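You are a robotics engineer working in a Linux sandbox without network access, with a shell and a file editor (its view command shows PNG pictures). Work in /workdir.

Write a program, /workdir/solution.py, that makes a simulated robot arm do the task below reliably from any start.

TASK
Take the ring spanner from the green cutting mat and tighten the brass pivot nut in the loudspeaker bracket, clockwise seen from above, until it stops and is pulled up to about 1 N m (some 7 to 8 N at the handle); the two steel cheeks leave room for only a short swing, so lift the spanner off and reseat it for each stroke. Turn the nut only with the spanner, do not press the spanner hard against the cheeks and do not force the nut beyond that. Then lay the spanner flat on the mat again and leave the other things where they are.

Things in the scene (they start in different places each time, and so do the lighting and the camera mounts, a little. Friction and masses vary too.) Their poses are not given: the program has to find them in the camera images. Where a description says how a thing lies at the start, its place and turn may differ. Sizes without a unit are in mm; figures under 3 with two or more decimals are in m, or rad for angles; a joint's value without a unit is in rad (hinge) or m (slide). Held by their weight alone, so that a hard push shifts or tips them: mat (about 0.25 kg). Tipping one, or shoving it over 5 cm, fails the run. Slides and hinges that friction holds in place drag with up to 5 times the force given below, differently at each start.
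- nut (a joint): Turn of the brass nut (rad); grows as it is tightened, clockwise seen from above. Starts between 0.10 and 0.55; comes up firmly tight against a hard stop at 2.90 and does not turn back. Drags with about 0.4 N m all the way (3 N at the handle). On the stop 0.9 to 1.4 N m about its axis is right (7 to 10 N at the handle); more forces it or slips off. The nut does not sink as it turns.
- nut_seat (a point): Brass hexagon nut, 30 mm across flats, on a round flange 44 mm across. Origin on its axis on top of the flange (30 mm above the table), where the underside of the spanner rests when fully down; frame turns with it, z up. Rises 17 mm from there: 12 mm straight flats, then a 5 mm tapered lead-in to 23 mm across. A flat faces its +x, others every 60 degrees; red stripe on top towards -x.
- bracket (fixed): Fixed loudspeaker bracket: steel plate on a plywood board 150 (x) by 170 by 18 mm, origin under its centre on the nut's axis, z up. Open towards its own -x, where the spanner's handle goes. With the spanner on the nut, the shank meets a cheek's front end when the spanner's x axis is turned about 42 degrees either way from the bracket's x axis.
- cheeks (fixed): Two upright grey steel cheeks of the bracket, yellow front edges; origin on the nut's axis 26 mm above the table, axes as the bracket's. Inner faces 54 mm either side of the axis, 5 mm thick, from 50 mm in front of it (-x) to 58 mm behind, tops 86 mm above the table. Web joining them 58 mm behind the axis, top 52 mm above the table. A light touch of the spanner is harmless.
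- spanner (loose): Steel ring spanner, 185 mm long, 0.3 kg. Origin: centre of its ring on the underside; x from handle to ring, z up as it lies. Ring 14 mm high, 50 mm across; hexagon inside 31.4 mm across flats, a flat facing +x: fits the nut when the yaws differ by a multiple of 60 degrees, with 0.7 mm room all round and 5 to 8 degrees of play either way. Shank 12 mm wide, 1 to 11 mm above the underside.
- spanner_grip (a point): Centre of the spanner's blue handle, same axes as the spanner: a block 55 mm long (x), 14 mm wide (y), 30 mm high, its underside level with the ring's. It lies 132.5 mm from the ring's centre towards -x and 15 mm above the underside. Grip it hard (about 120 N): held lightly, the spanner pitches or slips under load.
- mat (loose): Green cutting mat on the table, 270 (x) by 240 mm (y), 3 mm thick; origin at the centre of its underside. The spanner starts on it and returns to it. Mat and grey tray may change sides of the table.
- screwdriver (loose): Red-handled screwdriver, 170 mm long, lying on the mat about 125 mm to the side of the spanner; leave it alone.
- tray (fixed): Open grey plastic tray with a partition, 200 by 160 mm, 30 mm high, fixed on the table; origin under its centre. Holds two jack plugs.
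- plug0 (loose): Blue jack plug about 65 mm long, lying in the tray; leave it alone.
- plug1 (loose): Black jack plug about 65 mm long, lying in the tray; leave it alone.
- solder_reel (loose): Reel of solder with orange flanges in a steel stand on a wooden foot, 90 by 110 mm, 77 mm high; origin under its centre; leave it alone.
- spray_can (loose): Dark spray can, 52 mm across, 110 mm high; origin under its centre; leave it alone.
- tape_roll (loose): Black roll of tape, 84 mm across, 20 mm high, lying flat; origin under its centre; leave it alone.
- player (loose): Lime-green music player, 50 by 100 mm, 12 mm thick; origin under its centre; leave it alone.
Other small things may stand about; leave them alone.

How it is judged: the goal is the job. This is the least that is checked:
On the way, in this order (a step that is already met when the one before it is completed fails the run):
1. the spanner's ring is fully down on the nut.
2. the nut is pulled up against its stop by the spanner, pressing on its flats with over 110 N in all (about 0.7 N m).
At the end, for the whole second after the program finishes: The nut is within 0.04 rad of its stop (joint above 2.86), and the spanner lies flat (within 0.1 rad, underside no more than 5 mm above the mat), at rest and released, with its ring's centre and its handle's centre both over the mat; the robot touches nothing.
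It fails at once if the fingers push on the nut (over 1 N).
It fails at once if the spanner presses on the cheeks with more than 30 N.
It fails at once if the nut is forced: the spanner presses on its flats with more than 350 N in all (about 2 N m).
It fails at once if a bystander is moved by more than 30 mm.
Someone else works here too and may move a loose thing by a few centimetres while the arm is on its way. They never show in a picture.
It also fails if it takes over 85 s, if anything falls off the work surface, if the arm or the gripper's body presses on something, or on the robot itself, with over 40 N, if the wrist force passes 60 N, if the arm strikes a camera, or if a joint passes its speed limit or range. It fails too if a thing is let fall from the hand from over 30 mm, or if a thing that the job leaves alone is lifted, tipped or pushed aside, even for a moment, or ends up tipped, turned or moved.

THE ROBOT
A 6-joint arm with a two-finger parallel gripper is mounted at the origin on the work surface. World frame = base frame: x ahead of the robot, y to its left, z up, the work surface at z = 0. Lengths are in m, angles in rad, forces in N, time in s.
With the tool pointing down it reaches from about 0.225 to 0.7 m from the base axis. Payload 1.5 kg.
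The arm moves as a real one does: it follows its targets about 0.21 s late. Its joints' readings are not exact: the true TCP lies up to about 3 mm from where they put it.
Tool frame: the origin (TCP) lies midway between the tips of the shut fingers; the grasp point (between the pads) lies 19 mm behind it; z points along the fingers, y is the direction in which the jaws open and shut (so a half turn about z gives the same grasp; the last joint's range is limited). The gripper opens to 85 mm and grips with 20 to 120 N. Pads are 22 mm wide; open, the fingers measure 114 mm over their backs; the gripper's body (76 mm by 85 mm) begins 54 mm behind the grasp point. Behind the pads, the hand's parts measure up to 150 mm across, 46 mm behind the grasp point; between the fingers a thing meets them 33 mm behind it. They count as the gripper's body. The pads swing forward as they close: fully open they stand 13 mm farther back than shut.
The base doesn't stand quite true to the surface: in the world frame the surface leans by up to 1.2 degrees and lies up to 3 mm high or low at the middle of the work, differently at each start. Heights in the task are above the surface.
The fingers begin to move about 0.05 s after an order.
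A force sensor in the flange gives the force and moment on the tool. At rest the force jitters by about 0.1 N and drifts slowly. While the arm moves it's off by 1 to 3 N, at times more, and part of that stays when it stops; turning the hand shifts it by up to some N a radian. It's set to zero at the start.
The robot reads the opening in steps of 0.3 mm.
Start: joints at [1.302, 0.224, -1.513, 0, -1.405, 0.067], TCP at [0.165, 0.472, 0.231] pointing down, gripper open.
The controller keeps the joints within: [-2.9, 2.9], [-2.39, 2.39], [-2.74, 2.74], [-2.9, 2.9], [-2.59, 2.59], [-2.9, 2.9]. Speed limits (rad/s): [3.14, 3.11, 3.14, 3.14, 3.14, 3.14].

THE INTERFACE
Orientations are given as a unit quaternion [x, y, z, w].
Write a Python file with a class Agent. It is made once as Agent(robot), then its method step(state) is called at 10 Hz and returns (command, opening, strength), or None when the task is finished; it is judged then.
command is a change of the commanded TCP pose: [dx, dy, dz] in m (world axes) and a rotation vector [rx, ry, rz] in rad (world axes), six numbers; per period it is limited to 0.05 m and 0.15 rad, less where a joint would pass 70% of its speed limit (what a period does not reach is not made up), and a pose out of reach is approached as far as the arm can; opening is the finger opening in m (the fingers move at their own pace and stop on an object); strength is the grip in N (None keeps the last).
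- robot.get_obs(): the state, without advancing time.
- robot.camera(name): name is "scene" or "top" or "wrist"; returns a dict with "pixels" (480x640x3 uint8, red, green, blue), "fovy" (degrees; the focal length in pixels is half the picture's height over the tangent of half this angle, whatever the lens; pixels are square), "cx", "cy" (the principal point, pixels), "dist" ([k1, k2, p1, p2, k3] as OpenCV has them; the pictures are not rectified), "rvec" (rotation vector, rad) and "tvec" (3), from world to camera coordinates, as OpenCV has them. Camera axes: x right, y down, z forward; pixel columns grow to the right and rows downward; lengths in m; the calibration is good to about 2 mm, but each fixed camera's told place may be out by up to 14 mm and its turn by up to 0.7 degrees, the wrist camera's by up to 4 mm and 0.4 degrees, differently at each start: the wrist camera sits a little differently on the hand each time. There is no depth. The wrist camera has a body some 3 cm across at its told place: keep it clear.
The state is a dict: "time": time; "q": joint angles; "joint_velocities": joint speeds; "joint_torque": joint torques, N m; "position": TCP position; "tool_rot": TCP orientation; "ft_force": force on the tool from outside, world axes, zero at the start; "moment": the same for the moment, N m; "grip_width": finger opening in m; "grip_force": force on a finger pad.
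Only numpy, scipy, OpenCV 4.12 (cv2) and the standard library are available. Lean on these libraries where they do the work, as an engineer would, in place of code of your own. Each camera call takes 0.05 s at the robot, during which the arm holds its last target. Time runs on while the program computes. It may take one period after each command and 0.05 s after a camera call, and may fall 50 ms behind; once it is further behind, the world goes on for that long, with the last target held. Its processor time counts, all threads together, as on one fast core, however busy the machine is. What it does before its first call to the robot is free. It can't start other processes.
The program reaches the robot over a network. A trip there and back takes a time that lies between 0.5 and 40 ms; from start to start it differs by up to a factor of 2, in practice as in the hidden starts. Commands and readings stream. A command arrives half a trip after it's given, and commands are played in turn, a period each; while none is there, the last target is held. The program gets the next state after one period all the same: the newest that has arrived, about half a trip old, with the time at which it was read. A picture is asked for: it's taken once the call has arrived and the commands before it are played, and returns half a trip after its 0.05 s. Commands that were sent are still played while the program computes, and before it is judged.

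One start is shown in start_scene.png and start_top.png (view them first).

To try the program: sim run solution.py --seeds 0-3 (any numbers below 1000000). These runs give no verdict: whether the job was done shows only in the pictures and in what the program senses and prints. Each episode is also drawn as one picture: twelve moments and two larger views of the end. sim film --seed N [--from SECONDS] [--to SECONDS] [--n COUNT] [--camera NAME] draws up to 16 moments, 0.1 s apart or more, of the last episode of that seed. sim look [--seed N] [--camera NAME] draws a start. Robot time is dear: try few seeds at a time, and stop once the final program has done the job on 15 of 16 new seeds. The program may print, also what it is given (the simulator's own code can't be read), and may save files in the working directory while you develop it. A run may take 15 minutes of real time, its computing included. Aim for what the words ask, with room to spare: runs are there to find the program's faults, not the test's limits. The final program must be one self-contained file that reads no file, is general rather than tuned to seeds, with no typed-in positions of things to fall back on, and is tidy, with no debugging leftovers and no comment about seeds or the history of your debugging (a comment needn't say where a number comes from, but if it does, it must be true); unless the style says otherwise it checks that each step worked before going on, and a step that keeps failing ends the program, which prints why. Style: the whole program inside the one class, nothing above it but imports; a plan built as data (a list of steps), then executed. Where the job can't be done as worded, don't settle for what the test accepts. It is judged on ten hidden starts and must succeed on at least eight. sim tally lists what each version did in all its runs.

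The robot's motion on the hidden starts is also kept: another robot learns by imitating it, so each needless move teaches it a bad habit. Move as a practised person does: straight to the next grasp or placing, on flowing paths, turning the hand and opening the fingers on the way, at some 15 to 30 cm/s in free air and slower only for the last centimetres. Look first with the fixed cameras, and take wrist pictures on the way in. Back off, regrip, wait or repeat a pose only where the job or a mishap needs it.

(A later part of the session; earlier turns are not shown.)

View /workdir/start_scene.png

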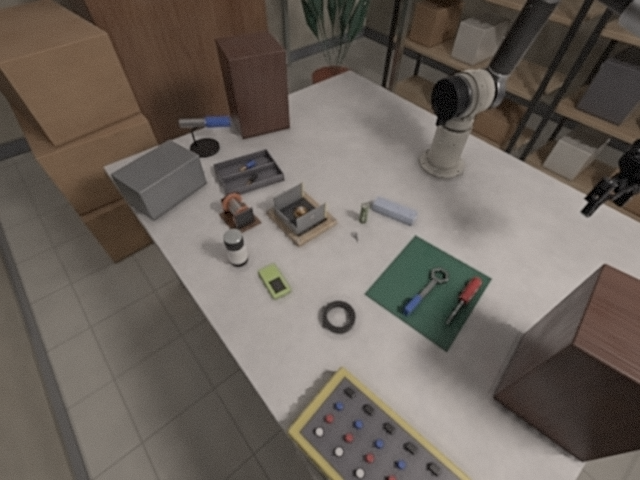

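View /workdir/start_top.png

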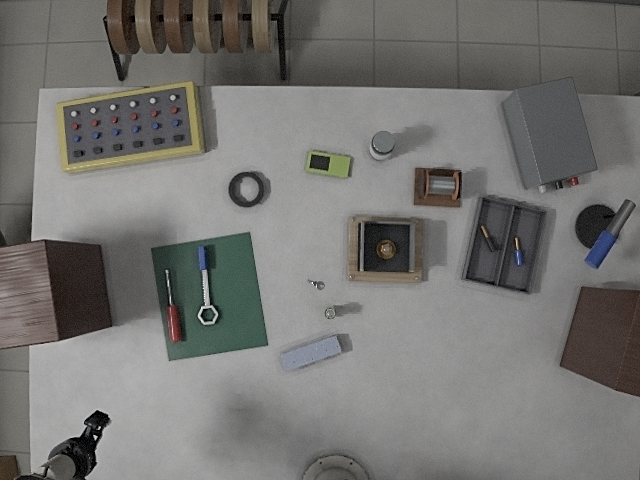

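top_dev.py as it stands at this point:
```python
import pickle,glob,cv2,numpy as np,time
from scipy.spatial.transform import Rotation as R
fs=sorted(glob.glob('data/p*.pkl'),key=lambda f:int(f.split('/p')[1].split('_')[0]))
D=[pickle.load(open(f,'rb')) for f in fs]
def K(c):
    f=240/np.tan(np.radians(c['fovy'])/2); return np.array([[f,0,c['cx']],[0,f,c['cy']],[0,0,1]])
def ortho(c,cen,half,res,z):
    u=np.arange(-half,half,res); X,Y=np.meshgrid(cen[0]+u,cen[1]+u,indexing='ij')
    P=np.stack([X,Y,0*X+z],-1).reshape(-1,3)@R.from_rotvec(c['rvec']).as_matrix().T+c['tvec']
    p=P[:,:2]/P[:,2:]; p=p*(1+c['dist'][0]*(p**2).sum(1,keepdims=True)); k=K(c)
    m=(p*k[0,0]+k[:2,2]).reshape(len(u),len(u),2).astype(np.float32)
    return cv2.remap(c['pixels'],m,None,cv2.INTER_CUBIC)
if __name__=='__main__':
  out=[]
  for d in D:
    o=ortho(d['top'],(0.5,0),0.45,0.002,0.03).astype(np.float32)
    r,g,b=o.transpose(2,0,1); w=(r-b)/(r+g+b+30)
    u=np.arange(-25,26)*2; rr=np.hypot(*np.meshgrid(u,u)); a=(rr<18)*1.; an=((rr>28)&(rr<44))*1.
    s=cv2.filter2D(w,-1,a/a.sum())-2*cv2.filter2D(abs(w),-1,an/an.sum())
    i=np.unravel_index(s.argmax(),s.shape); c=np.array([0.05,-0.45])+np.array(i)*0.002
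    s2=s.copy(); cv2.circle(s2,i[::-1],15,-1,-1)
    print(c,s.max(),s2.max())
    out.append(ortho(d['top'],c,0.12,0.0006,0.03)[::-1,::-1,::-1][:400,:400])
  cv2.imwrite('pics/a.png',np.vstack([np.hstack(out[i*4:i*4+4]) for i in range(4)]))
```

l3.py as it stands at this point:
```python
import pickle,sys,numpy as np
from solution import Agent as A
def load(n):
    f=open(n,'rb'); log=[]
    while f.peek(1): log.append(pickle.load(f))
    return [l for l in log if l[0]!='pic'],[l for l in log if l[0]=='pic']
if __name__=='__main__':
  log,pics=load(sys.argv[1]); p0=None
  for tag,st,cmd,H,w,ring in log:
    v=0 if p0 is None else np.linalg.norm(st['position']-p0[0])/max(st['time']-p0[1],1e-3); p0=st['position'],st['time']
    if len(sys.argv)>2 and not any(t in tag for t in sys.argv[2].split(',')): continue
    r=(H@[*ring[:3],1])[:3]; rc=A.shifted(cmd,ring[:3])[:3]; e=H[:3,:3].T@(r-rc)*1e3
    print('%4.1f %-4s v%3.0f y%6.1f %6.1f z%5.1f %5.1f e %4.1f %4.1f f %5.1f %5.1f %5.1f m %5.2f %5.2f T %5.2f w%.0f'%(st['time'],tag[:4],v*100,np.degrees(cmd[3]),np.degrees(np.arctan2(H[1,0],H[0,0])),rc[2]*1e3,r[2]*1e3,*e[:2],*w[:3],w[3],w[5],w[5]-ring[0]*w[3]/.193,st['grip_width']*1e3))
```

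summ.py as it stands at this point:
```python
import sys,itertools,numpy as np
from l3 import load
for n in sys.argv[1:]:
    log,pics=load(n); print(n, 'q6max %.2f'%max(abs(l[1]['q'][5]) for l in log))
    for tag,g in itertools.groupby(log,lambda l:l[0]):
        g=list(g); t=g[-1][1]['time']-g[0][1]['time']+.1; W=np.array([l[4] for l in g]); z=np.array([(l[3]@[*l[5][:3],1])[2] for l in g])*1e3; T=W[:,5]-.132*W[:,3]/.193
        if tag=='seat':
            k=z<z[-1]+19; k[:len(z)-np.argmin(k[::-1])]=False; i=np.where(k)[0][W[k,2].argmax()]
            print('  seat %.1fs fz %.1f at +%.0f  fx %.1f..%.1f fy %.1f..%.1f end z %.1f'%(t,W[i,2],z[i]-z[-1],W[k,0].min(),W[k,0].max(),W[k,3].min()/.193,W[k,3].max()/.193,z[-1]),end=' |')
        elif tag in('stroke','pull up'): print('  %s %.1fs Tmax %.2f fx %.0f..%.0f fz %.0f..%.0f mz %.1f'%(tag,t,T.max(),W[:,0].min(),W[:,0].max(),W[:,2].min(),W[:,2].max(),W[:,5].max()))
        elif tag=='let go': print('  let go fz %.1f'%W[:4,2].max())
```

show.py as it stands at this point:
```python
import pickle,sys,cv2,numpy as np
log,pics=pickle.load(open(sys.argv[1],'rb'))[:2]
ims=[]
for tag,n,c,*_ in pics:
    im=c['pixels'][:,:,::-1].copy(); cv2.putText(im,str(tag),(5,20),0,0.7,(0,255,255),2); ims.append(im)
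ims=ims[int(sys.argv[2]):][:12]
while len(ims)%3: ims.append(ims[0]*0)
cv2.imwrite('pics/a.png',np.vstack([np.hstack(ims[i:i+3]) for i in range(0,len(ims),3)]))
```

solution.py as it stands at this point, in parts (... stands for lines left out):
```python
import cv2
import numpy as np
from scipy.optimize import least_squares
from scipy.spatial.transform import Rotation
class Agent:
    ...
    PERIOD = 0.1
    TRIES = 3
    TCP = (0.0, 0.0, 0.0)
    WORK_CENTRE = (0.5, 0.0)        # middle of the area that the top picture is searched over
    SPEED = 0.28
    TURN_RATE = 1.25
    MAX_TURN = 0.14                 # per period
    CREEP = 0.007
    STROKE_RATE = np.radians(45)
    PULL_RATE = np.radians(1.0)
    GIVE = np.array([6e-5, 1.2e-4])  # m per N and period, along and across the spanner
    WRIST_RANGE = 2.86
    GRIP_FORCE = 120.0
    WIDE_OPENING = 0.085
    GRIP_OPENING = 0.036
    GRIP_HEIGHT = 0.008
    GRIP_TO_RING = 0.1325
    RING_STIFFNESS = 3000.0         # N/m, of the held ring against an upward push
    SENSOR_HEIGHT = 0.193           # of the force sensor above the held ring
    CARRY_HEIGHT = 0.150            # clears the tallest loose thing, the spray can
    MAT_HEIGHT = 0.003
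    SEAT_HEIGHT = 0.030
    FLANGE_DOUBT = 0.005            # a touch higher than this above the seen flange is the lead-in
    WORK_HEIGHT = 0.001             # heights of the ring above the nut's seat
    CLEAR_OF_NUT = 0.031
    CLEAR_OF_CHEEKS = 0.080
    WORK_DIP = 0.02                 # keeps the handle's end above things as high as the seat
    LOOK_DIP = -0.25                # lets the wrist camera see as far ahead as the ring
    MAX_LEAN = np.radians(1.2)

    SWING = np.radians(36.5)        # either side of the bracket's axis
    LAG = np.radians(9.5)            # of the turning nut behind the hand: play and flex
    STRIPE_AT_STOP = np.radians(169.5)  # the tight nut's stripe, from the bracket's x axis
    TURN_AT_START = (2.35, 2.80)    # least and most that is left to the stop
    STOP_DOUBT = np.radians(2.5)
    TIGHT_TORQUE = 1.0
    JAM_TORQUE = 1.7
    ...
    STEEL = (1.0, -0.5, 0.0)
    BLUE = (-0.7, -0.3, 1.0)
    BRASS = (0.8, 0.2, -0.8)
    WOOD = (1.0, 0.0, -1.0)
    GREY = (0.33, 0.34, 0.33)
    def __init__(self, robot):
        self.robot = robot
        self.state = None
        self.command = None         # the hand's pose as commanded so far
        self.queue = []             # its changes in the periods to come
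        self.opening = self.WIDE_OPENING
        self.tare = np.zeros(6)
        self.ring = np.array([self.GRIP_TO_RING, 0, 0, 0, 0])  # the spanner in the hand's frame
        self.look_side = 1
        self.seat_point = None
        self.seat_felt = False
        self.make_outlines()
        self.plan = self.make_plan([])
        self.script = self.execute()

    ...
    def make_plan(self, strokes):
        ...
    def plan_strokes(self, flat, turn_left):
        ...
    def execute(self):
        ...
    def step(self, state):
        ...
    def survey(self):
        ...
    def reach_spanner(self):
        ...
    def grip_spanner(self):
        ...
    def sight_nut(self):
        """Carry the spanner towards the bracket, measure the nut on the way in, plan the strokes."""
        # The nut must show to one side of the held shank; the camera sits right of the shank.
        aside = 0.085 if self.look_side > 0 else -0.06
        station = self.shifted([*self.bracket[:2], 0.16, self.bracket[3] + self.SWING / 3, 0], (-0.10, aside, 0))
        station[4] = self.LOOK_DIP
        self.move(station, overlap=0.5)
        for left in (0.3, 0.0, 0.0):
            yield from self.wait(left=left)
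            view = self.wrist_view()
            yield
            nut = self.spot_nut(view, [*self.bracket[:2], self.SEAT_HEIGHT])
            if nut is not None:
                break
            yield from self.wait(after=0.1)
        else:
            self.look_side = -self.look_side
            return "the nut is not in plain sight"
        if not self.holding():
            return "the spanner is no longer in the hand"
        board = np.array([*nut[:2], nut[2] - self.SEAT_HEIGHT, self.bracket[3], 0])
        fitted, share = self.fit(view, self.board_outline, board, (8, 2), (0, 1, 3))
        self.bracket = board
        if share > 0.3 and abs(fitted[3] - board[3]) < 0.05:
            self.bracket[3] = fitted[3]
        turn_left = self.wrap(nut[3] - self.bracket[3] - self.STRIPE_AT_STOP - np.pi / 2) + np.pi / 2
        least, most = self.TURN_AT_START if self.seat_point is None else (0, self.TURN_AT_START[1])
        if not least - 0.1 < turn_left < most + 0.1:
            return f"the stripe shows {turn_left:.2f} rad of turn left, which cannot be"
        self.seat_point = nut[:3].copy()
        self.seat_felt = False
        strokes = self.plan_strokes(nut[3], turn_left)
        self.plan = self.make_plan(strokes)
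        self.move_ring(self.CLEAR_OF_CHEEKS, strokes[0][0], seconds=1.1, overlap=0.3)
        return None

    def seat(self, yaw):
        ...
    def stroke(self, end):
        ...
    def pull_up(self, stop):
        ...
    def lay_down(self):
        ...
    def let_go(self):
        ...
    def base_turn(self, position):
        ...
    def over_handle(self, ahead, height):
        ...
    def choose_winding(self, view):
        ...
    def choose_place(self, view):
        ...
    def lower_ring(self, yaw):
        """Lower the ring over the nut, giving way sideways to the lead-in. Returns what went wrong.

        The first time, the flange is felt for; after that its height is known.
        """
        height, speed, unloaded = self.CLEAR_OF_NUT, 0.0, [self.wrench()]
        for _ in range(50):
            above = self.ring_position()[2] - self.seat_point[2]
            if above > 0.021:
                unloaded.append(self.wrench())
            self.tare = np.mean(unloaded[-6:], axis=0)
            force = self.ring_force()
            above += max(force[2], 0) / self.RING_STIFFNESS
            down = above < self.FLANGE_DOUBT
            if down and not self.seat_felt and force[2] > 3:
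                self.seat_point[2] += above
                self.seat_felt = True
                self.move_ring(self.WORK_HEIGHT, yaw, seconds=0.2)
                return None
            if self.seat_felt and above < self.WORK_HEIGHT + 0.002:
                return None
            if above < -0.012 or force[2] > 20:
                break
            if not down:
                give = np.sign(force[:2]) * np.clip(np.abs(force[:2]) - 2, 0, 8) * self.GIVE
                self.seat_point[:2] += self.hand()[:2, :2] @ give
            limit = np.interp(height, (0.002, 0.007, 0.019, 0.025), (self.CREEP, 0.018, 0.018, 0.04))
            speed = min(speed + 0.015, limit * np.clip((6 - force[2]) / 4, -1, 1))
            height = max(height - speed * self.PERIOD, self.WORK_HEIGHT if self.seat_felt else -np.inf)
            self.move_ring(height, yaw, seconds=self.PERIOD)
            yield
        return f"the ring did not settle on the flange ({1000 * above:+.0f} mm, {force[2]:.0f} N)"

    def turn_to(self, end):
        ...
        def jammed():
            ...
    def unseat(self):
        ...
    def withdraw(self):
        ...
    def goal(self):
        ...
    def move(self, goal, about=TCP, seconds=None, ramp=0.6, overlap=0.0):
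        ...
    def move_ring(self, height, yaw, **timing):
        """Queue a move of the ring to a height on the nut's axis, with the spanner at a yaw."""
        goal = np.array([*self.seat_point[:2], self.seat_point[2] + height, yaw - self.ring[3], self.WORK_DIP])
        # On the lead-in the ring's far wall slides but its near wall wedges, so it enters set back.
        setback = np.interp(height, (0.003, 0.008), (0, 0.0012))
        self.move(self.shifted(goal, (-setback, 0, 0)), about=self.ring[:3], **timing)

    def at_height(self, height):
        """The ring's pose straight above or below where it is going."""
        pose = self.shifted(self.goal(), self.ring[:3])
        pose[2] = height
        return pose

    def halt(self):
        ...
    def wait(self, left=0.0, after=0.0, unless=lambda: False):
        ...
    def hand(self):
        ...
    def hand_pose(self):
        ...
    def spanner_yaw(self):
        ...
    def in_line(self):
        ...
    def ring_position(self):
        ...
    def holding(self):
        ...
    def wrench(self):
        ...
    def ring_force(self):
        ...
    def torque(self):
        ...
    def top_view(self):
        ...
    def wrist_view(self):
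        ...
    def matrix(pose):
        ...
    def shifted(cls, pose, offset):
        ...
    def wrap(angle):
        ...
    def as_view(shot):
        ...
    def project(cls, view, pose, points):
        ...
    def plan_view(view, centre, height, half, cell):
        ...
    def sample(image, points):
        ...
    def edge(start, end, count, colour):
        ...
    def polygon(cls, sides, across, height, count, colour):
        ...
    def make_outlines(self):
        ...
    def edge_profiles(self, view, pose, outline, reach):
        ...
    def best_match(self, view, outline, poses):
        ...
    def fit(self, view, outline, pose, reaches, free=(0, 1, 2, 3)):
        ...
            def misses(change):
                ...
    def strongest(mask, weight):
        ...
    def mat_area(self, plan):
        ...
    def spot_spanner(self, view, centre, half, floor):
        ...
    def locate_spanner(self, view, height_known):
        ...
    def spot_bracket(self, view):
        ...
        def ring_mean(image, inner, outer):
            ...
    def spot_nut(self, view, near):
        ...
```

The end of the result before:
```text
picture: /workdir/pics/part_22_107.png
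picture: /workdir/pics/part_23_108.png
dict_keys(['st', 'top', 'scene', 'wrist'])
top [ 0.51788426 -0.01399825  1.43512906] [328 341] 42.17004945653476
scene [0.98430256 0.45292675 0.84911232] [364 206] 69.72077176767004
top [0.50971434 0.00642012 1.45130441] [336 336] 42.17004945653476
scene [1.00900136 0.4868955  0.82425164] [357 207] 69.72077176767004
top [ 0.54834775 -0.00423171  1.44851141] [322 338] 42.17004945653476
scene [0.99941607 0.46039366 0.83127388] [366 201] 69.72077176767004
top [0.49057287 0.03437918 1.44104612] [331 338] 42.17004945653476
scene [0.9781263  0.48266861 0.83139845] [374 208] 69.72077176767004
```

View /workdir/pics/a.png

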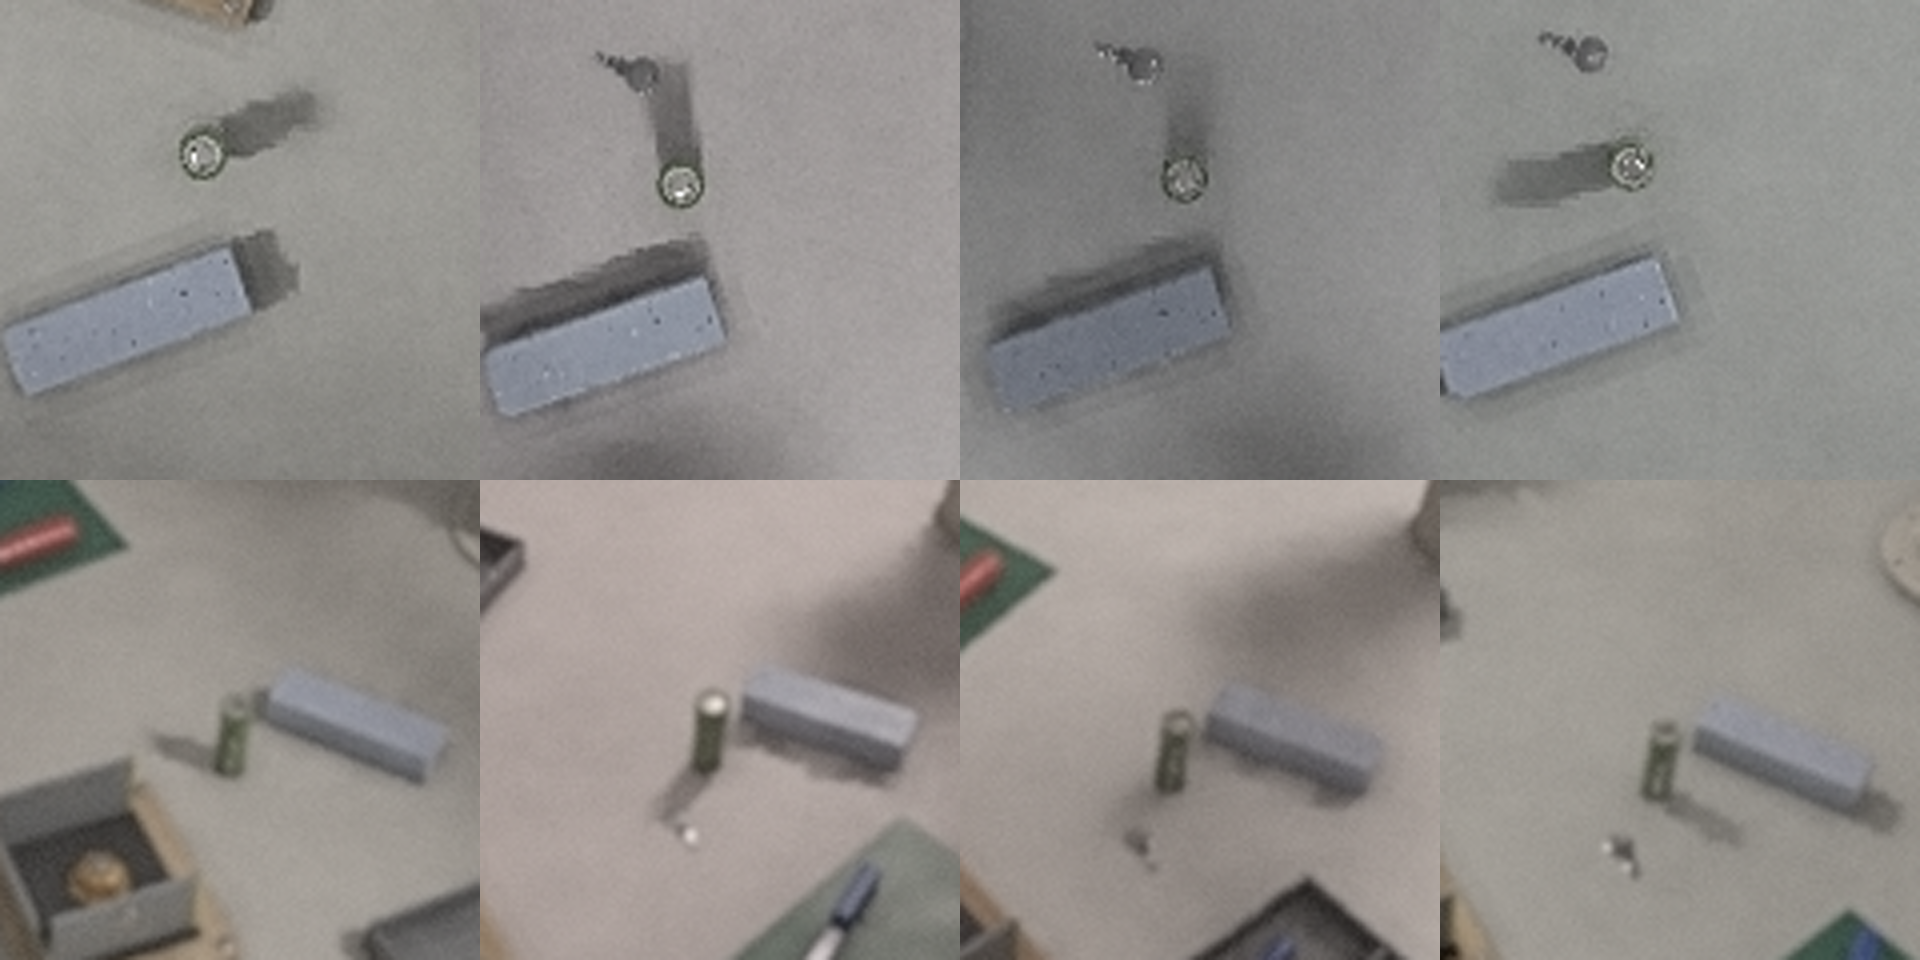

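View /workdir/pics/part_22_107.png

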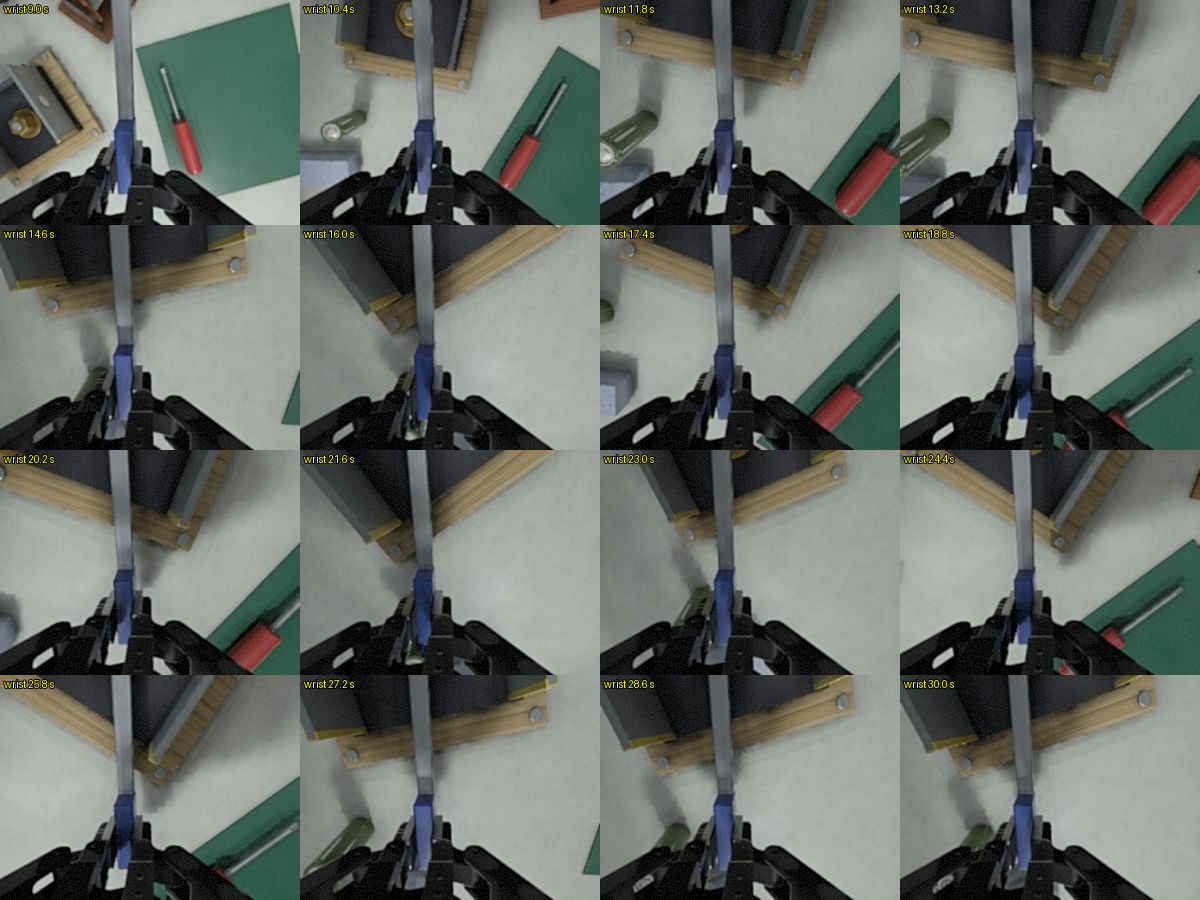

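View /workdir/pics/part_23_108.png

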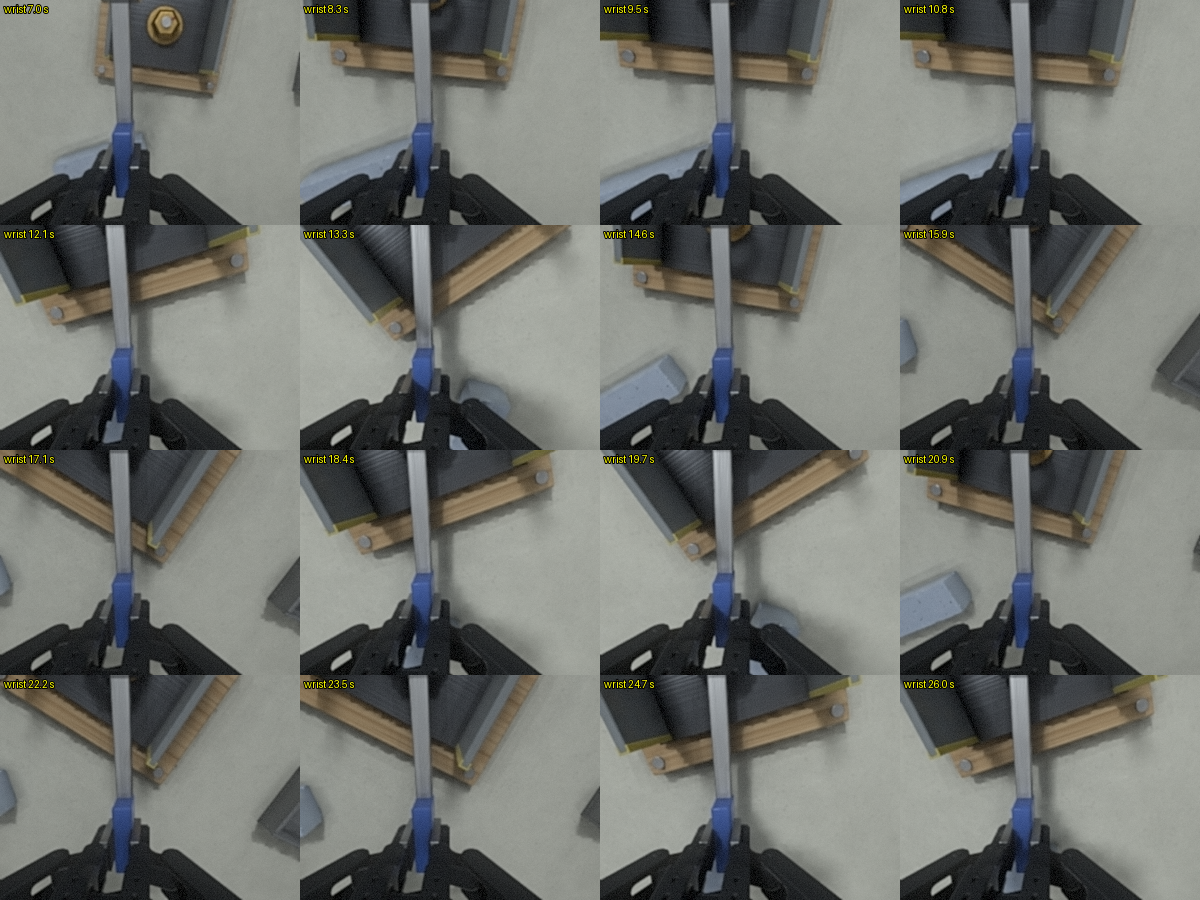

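```bash
cd /workdir && cat > ht.py <<'E'
from top_dev import *
def ray(c,p):
    n=cv2.undistortPoints(np.array([[p]],float),K(c),np.array(c['dist']))[0,0]; r=R.from_rotvec(c['rvec']).inv()
    return -r.apply(c['tvec']),r.apply([*n,1])
def h(c,b,t):
    o,d=ray(c,b); B=o-d*o[2]/d[2]; o,d=ray(c,t); s=(B-o)[:2]@d[:2]/(d[:2]@d[:2]); return B*1e3,(o+s*d)[2]*1e3
c=D[5]['scene']; f=lambda x,y:(357-60+(x-480)/4-.4,207-60+(y-480)/4-.4)
print(h(c,f(708,762),f(712,703)), h(c,f(900,768),f(903,738)))
from l3 import *
import glob
ims=[]
for n in sorted(glob.glob('ex/g_*')+glob.glob('old/g_*')):
    log,pics=load(n)
    for p in pics:
        if 'sight' in p[1]: im=p[3]['pixels'][...,::-1].copy(); cv2.putText(im,n,(10,20),0,.6,(0,255,255),1); ims.append(im); break
while len(ims)%3: ims.append(ims[0]*0)
cv2.imwrite('pics/a.png',np.vstack([np.hstack(ims[i:i+3]) for i in range(0,len(ims),3)]))
E
python3 ht.py
```

View /workdir/pics/a.png

```text
(array([396.15988203,   9.81735379,   0.        ]), np.float64(66.85592974995069)) (array([286.94734779, 120.73244275,   0.        ]), np.float64(33.57632278423217))
```

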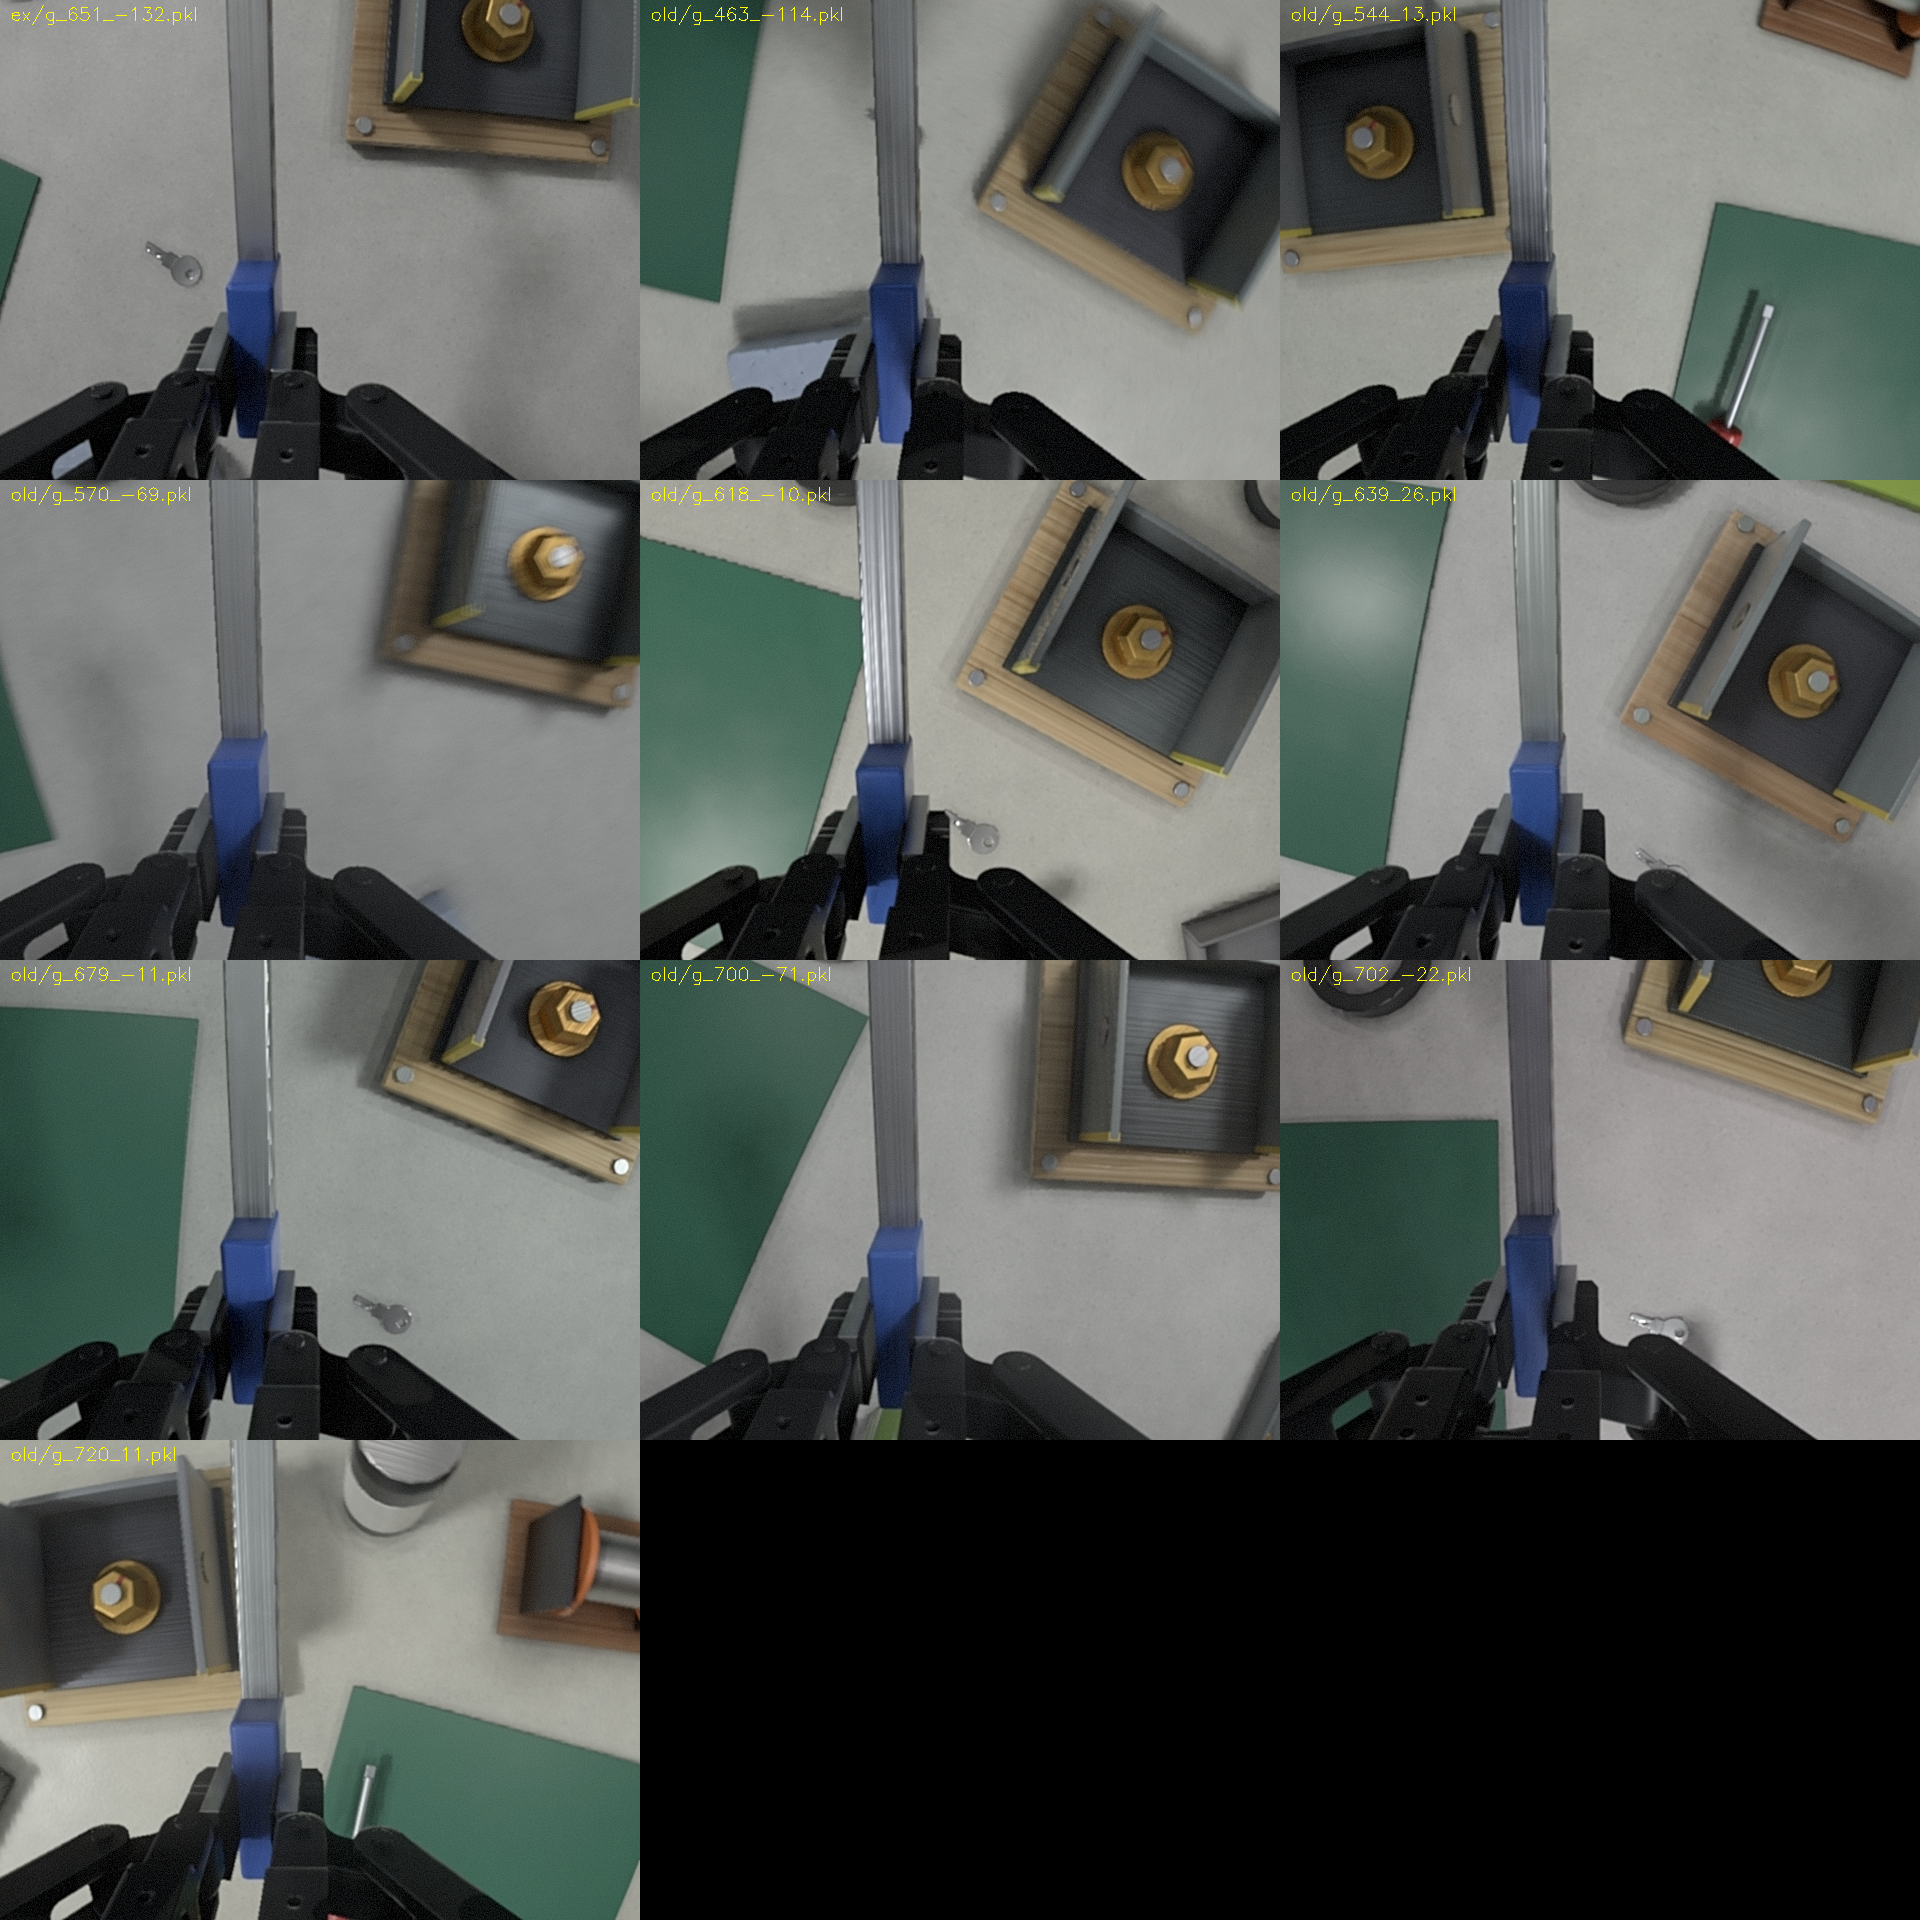

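```bash
cd /workdir && cp solution.py v14.py && python3 - <<'E'
s=open('solution.py').read()
def r(a,b):
    global s
    assert s.count(a)==1,a
    s=s.replace(a,b)
r("    LOOK_DIP =","""    STEEP_DIP = np.radians(15)      # lifts it over things twice as high, the ring still on the flats
    STEEP_RISE = 0.006              # of the ring's centre, when so tipped
    LOOK_DIP =""")
r("        self.seat_felt = False\n        self.make_outlines()","        self.seat_felt = False\n        self.steep = False\n        self.make_outlines()")
r('''        goal = np.array([*self.seat_point[:2], self.seat_point[2] + height, yaw - self.ring[3], self.WORK_DIP])
''','''        dip = self.STEEP_DIP if self.steep else self.WORK_DIP
        goal = np.array([*self.seat_point[:2], self.seat_level() + height, yaw - self.ring[3], dip])
''')
r("    def at_height(self",'''    def seat_level(self):
        """The height of the ring's centre when it is as far down as it goes."""
        return self.seat_point[2] + self.steep * self.STEEP_RISE

    def at_height(self''')
r("above = self.ring_position()[2] - self.seat_point[2]","above = self.ring_position()[2] - self.seat_level()")
open('t.py','w').write(s+open('dev_tail.py').read()+'''
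_B2=Agent
class Agent(_B2):
    def turn_to(s,end):
        if not s.steep:
            s.steep=True; s.move_ring(s.WORK_HEIGHT,s.goal()[3]+s.ring[3],seconds=0.9); yield from s.wait()
        return (yield from super().turn_to(end))
''')
E
mv ex/g_* old/; sim run t.py --seeds 107; python3 summ.py ex/g_*; sim tally | tail -1;  python3 l3.py ex/g_* stroke seat 'pull up' | awk 'NR%2==0'
```

```text
seed 107: ran (50.9 s)
  peaks (forces smoothed over 0.04 s; joint_speed as a share of its limit): {'wrist_N': 15.89, 'joint_speed': 0.45}
  printed:
    ex/g_570_-34.pkl
    3.8 spanner [ 418.6 -373.3    3.  -165.     0. ] -> [ 417.1 -359.9    5.8 -165.6    0. ] True z 0.179
    4.2 spanner [ 417.1 -359.9    5.8 -165.6    0. ] -> [ 416.5 -359.9    5.8 -165.8    0. ] True z 0.155
    4.7 spanner [ 416.5 -359.9    5.8 -165.8    0. ] -> [ 416.8 -359.6    5.8 -165.7    0. ] True z 0.094
    9.5 strokes [ 12.7 -36.5  33.  -36.5  33.  -20. ] bracket yaw 9.3 top 9.3 seat [569.7 -21.5  30.6] ring [132.1  -0.7  -9.2  -0.5   0. ]
    17.4 s: step 'stroke' failed: the ring turned without the nut
    19.2 strokes [ 13.6 -36.5  33.  -36.5  33.  -20. ] bracket yaw 9.6 top 9.3 seat [569.7 -21.4  30.9] ring [132.1  -0.7  -9.2  -0.5   0. ]
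    Nut dragged with 1.02 N m and was pulled up to 1.16 N m, +2.4 degrees from where its stop was expected.
    49.5 spanner [ 529.9 -319.4    5.8   -5.2    0. ] -> [ 525.6 -318.9    5.8   -5.6    0. ] False z 0.101
    Done: the nut is tight and the spanner is back on the mat.
seed 107 drawn, picture: /workdir/pics/film_72_107.png
1 run
ex/g_570_-34.pkl q6max 2.41
  seat 3.9s fz 2.2 at +0  fx -0.9..2.0 fy -0.3..0.2 end z 28.9 |  stroke 4.0s Tmax 0.94 fx -4..10 fz -2..16 mz 0.7
  seat 4.2s fz 2.7 at +0  fx -0.7..2.3 fy -1.3..0.1 end z 33.3 |  stroke 2.8s Tmax 1.16 fx -8..9 fz -4..6 mz 1.0
  seat 3.3s fz 2.2 at +7  fx -0.8..1.6 fy -1.3..-0.0 end z 37.1 |  stroke 3.1s Tmax 1.19 fx -9..6 fz -1..9 mz 1.2
  seat 3.3s fz 0.8 at +3  fx -0.1..1.3 fy -1.1..0.1 end z 38.0 |  pull up 7.9s Tmax 1.17 fx -9..7 fz 0..8 mz 1.1
  let go fz 4.0
version 16, t.py: 1 runs, on seeds 107; peak wrist force 16 N, highest fall 0 mm, largest shift of a thing to be left alone 106 mm
13.5 stro v  1 y  22.5   22.6 z 30.8  28.0 e  0.4  0.0 f  -1.3   0.8   5.4 m -0.05  0.00 T  0.04 w11
13.7 stro v  0 y  22.5   22.6 z 31.3  27.9 e  0.5 -0.0 f  -1.3   0.4   5.9 m -0.06  0.01 T  0.05 w11
13.9 stro v  1 y  22.5   22.4 z 33.2  28.4 e  0.0  0.6 f   7.8  -1.3   1.5 m -0.27 -0.10 T  0.08 w11
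14.1 stro v  5 y  22.5   22.5 z 35.5  32.7 e  0.2  0.6 f   6.7  -1.3  -2.0 m -0.31 -0.22 T -0.00 w11
14.3 stro v  7 y  22.5   22.5 z 36.7  34.3 e  0.4  0.6 f   5.3  -1.5  -0.8 m -0.35 -0.22 T  0.02 w11
14.5 stro v  5 y  22.3   22.5 z 36.8  35.8 e  0.4  0.5 f   5.8  -0.5  -0.3 m -0.33 -0.22 T -0.00 w11
14.7 stro v  2 y  19.3   22.5 z 36.8  36.8 e  0.2  0.5 f   6.1  -0.9  -0.1 m -0.25 -0.15 T  0.03 w11
14.9 stro v  1 y  12.6   21.2 z 36.8  37.2 e -0.1 -0.6 f   6.3   1.3   0.3 m  0.17  0.15 T  0.03 w11
15.1 stro v  6 y   4.3   16.7 z 36.8  36.3 e  0.3 -0.9 f   4.9   0.6   3.1 m  0.13  0.34 T  0.25 w11
15.3 stro v  8 y  -4.2    9.5 z 36.8  35.0 e  0.2 -1.7 f  -0.2  -1.8   7.5 m -0.33  0.72 T  0.95 w11
15.5 stro v  9 y -12.6    1.2 z 36.8  35.4 e  0.5 -1.2 f  -3.2   1.5  15.7 m  0.43  0.48 T  0.19 w11
15.7 stro v  9 y -20.5   -7.2 z 36.8  36.1 e  0.7 -1.2 f  -4.4   2.5  13.1 m  0.50  0.43 T  0.09 w11
15.9 stro v  9 y -25.5  -15.3 z 36.8  38.0 e  0.6 -1.2 f   4.4   4.3   7.7 m  0.77  0.48 T -0.05 w11
16.1 stro v  6 y -26.6  -21.9 z 36.8  39.2 e  0.4 -1.1 f   5.3   3.6   3.8 m  0.88  0.51 T -0.09 w11
16.3 stro v  3 y -26.6  -25.3 z 36.8  38.9 e  0.2 -1.1 f   4.3   3.8   4.0 m  0.94  0.54 T -0.10 w11
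16.5 stro v  1 y -26.4  -26.2 z 37.9  38.9 e  0.0 -0.6 f   4.7   4.4   3.4 m  0.98  0.57 T -0.10 w11
16.7 stro v  0 y -26.2  -26.3 z 46.3  38.9 e  1.9 -0.0 f   4.6   4.4   3.4 m  0.99  0.57 T -0.11 w11
16.9 stro v  0 y -26.2  -26.2 z 74.9  39.2 e  9.2  0.2 f   5.9   3.6   2.6 m  0.79  0.44 T -0.10 w11
17.1 stro v 11 y -26.2  -26.1 z114.0  52.7 e 12.6 -1.0 f  -1.4   0.3  -1.5 m  0.07 -0.01 T -0.06 w11
17.3 stro v 18 y -26.2  -26.1 z142.7  87.0 e 11.9 -0.1 f  -0.7   0.4  -0.4 m  0.04 -0.04 T -0.07 w11
23.5 stro v  1 y  23.5   23.7 z 35.3  32.1 e  0.4  0.1 f  -5.5  -0.7   5.7 m -0.22 -0.16 T -0.01 w11
23.7 stro v  0 y  20.4   23.7 z 35.3  31.9 e  0.4  0.1 f  -6.0  -0.1   6.2 m -0.11 -0.08 T -0.00 w11
23.9 stro v  2 y  13.6   22.3 z 35.3  31.8 e  0.4 -1.1 f  -4.9   1.0   6.1 m  0.14  0.17 T  0.07 w11
24.1 stro v  6 y   5.1   17.7 z 35.3  32.9 e  0.5 -1.2 f  -6.8  -1.8   3.7 m -0.26  0.40 T  0.58 w11
24.3 stro v  9 y  -3.5   10.3 z 35.3  32.9 e  0.4 -1.8 f  -7.8  -2.5   2.5 m -0.64  0.70 T  1.14 w11
24.5 stro v  9 y -12.1    2.0 z 35.3  32.4 e  0.4 -1.6 f  -7.2  -3.0   4.7 m -0.64  0.66 T  1.09 w11
24.7 stro v  9 y -20.1   -6.5 z 35.3  31.7 e  0.1 -1.7 f   3.5  -1.5   5.6 m -0.44  0.77 T  1.07 w11
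24.9 stro v  9 y -25.2  -14.9 z 35.3  33.4 e  0.3 -1.9 f   6.3  -1.0   3.0 m -0.30  0.93 T  1.13 w11
25.1 stro v  7 y -26.4  -21.6 z 35.3  34.7 e  0.4 -1.8 f   9.1   0.4  -3.6 m -0.12  0.94 T  1.02 w11
25.3 stro v  3 y -26.4  -25.1 z 35.3  34.7 e  0.4 -1.9 f   8.8  -0.3  -3.7 m -0.03  0.98 T  1.00 w11
25.5 stro v  1 y -25.6  -26.0 z 35.3  34.9 e -0.2 -1.6 f   5.0   1.3   0.4 m  0.11  0.73 T  0.66 w11
25.7 stro v  0 y -19.7  -26.1 z 36.1  35.0 e  0.1 -1.6 f   5.6   0.6   0.3 m  0.04  0.67 T  0.64 w11
25.9 stro v  3 y -18.9  -22.9 z 46.6  35.3 e  3.3  2.0 f  -4.0  -6.2   1.0 m -1.21 -0.75 T  0.07 w11
26.1 stro v  3 y -18.9  -19.8 z 61.0  37.2 e  7.3  2.1 f   5.5  -4.4  -2.0 m -0.94 -0.60 T  0.04 w11
29.6 stro v  0 y  41.8   43.0 z 35.3  36.2 e -0.5 -0.6 f   0.7  -1.1   1.1 m -0.21 -0.12 T  0.02 w11
29.8 stro v  0 y  36.6   42.5 z 35.3  35.9 e -0.6 -1.2 f   2.8   0.3   1.8 m  0.09  0.10 T  0.04 w11
30.0 stro v  5 y  28.3   39.6 z 35.3  33.5 e -0.2 -1.8 f  -2.5  -1.2   4.3 m  0.04  0.30 T  0.27 w11
30.2 stro v  7 y  19.4   33.3 z 35.3  32.8 e -0.2 -2.8 f  -4.0  -2.5   4.3 m -0.59  0.78 T  1.19 w11
30.4 stro v  9 y  10.5   24.9 z 35.3  32.8 e -0.1 -2.7 f  -5.9  -3.3   5.1 m -0.57  0.78 T  1.17 w11
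30.6 stro v 10 y   1.7   16.1 z 35.3  32.7 e -0.0 -2.7 f  -6.9  -2.9   5.2 m -0.52  0.82 T  1.17 w11
30.8 stro v 10 y  -7.2    7.3 z 35.3  32.6 e  0.0 -2.6 f  -9.2  -2.2   5.1 m -0.50  0.78 T  1.12 w11
31.0 stro v 10 y -16.0   -1.6 z 35.3  31.7 e -0.1 -2.4 f  -6.3  -1.2   8.7 m -0.39  0.82 T  1.09 w11
31.2 stro v 10 y -23.1  -10.4 z 35.3  31.9 e -0.2 -2.7 f   3.8   1.0   5.7 m -0.12  0.95 T  1.04 w11
31.4 stro v  8 y -26.2  -18.4 z 35.3  33.7 e -0.0 -2.8 f   5.4   0.2  -0.6 m  0.06  1.06 T  1.02 w11
31.6 stro v  5 y -26.4  -23.8 z 35.3  34.4 e  0.0 -2.9 f   5.9   1.6  -0.6 m  0.16  1.09 T  0.98 w11
31.8 stro v  1 y -26.4  -25.7 z 35.3  34.4 e -0.0 -2.9 f   6.1   0.8  -1.0 m  0.23  1.15 T  0.99 w11
32.0 stro v  0 y -22.6  -26.1 z 35.3  34.4 e -0.0 -3.0 f   5.8   1.1  -0.8 m  0.24  1.16 T  1.00 w11
32.2 stro v  0 y -18.9  -25.0 z 39.9  34.4 e  1.4 -0.8 f   3.6  -2.3  -0.1 m -0.34  0.37 T  0.60 w11
32.4 stro v  4 y -18.9  -20.9 z 54.3  34.6 e  5.6  1.2 f  -1.3  -3.3   1.5 m -0.86 -0.52 T  0.06 w11
```

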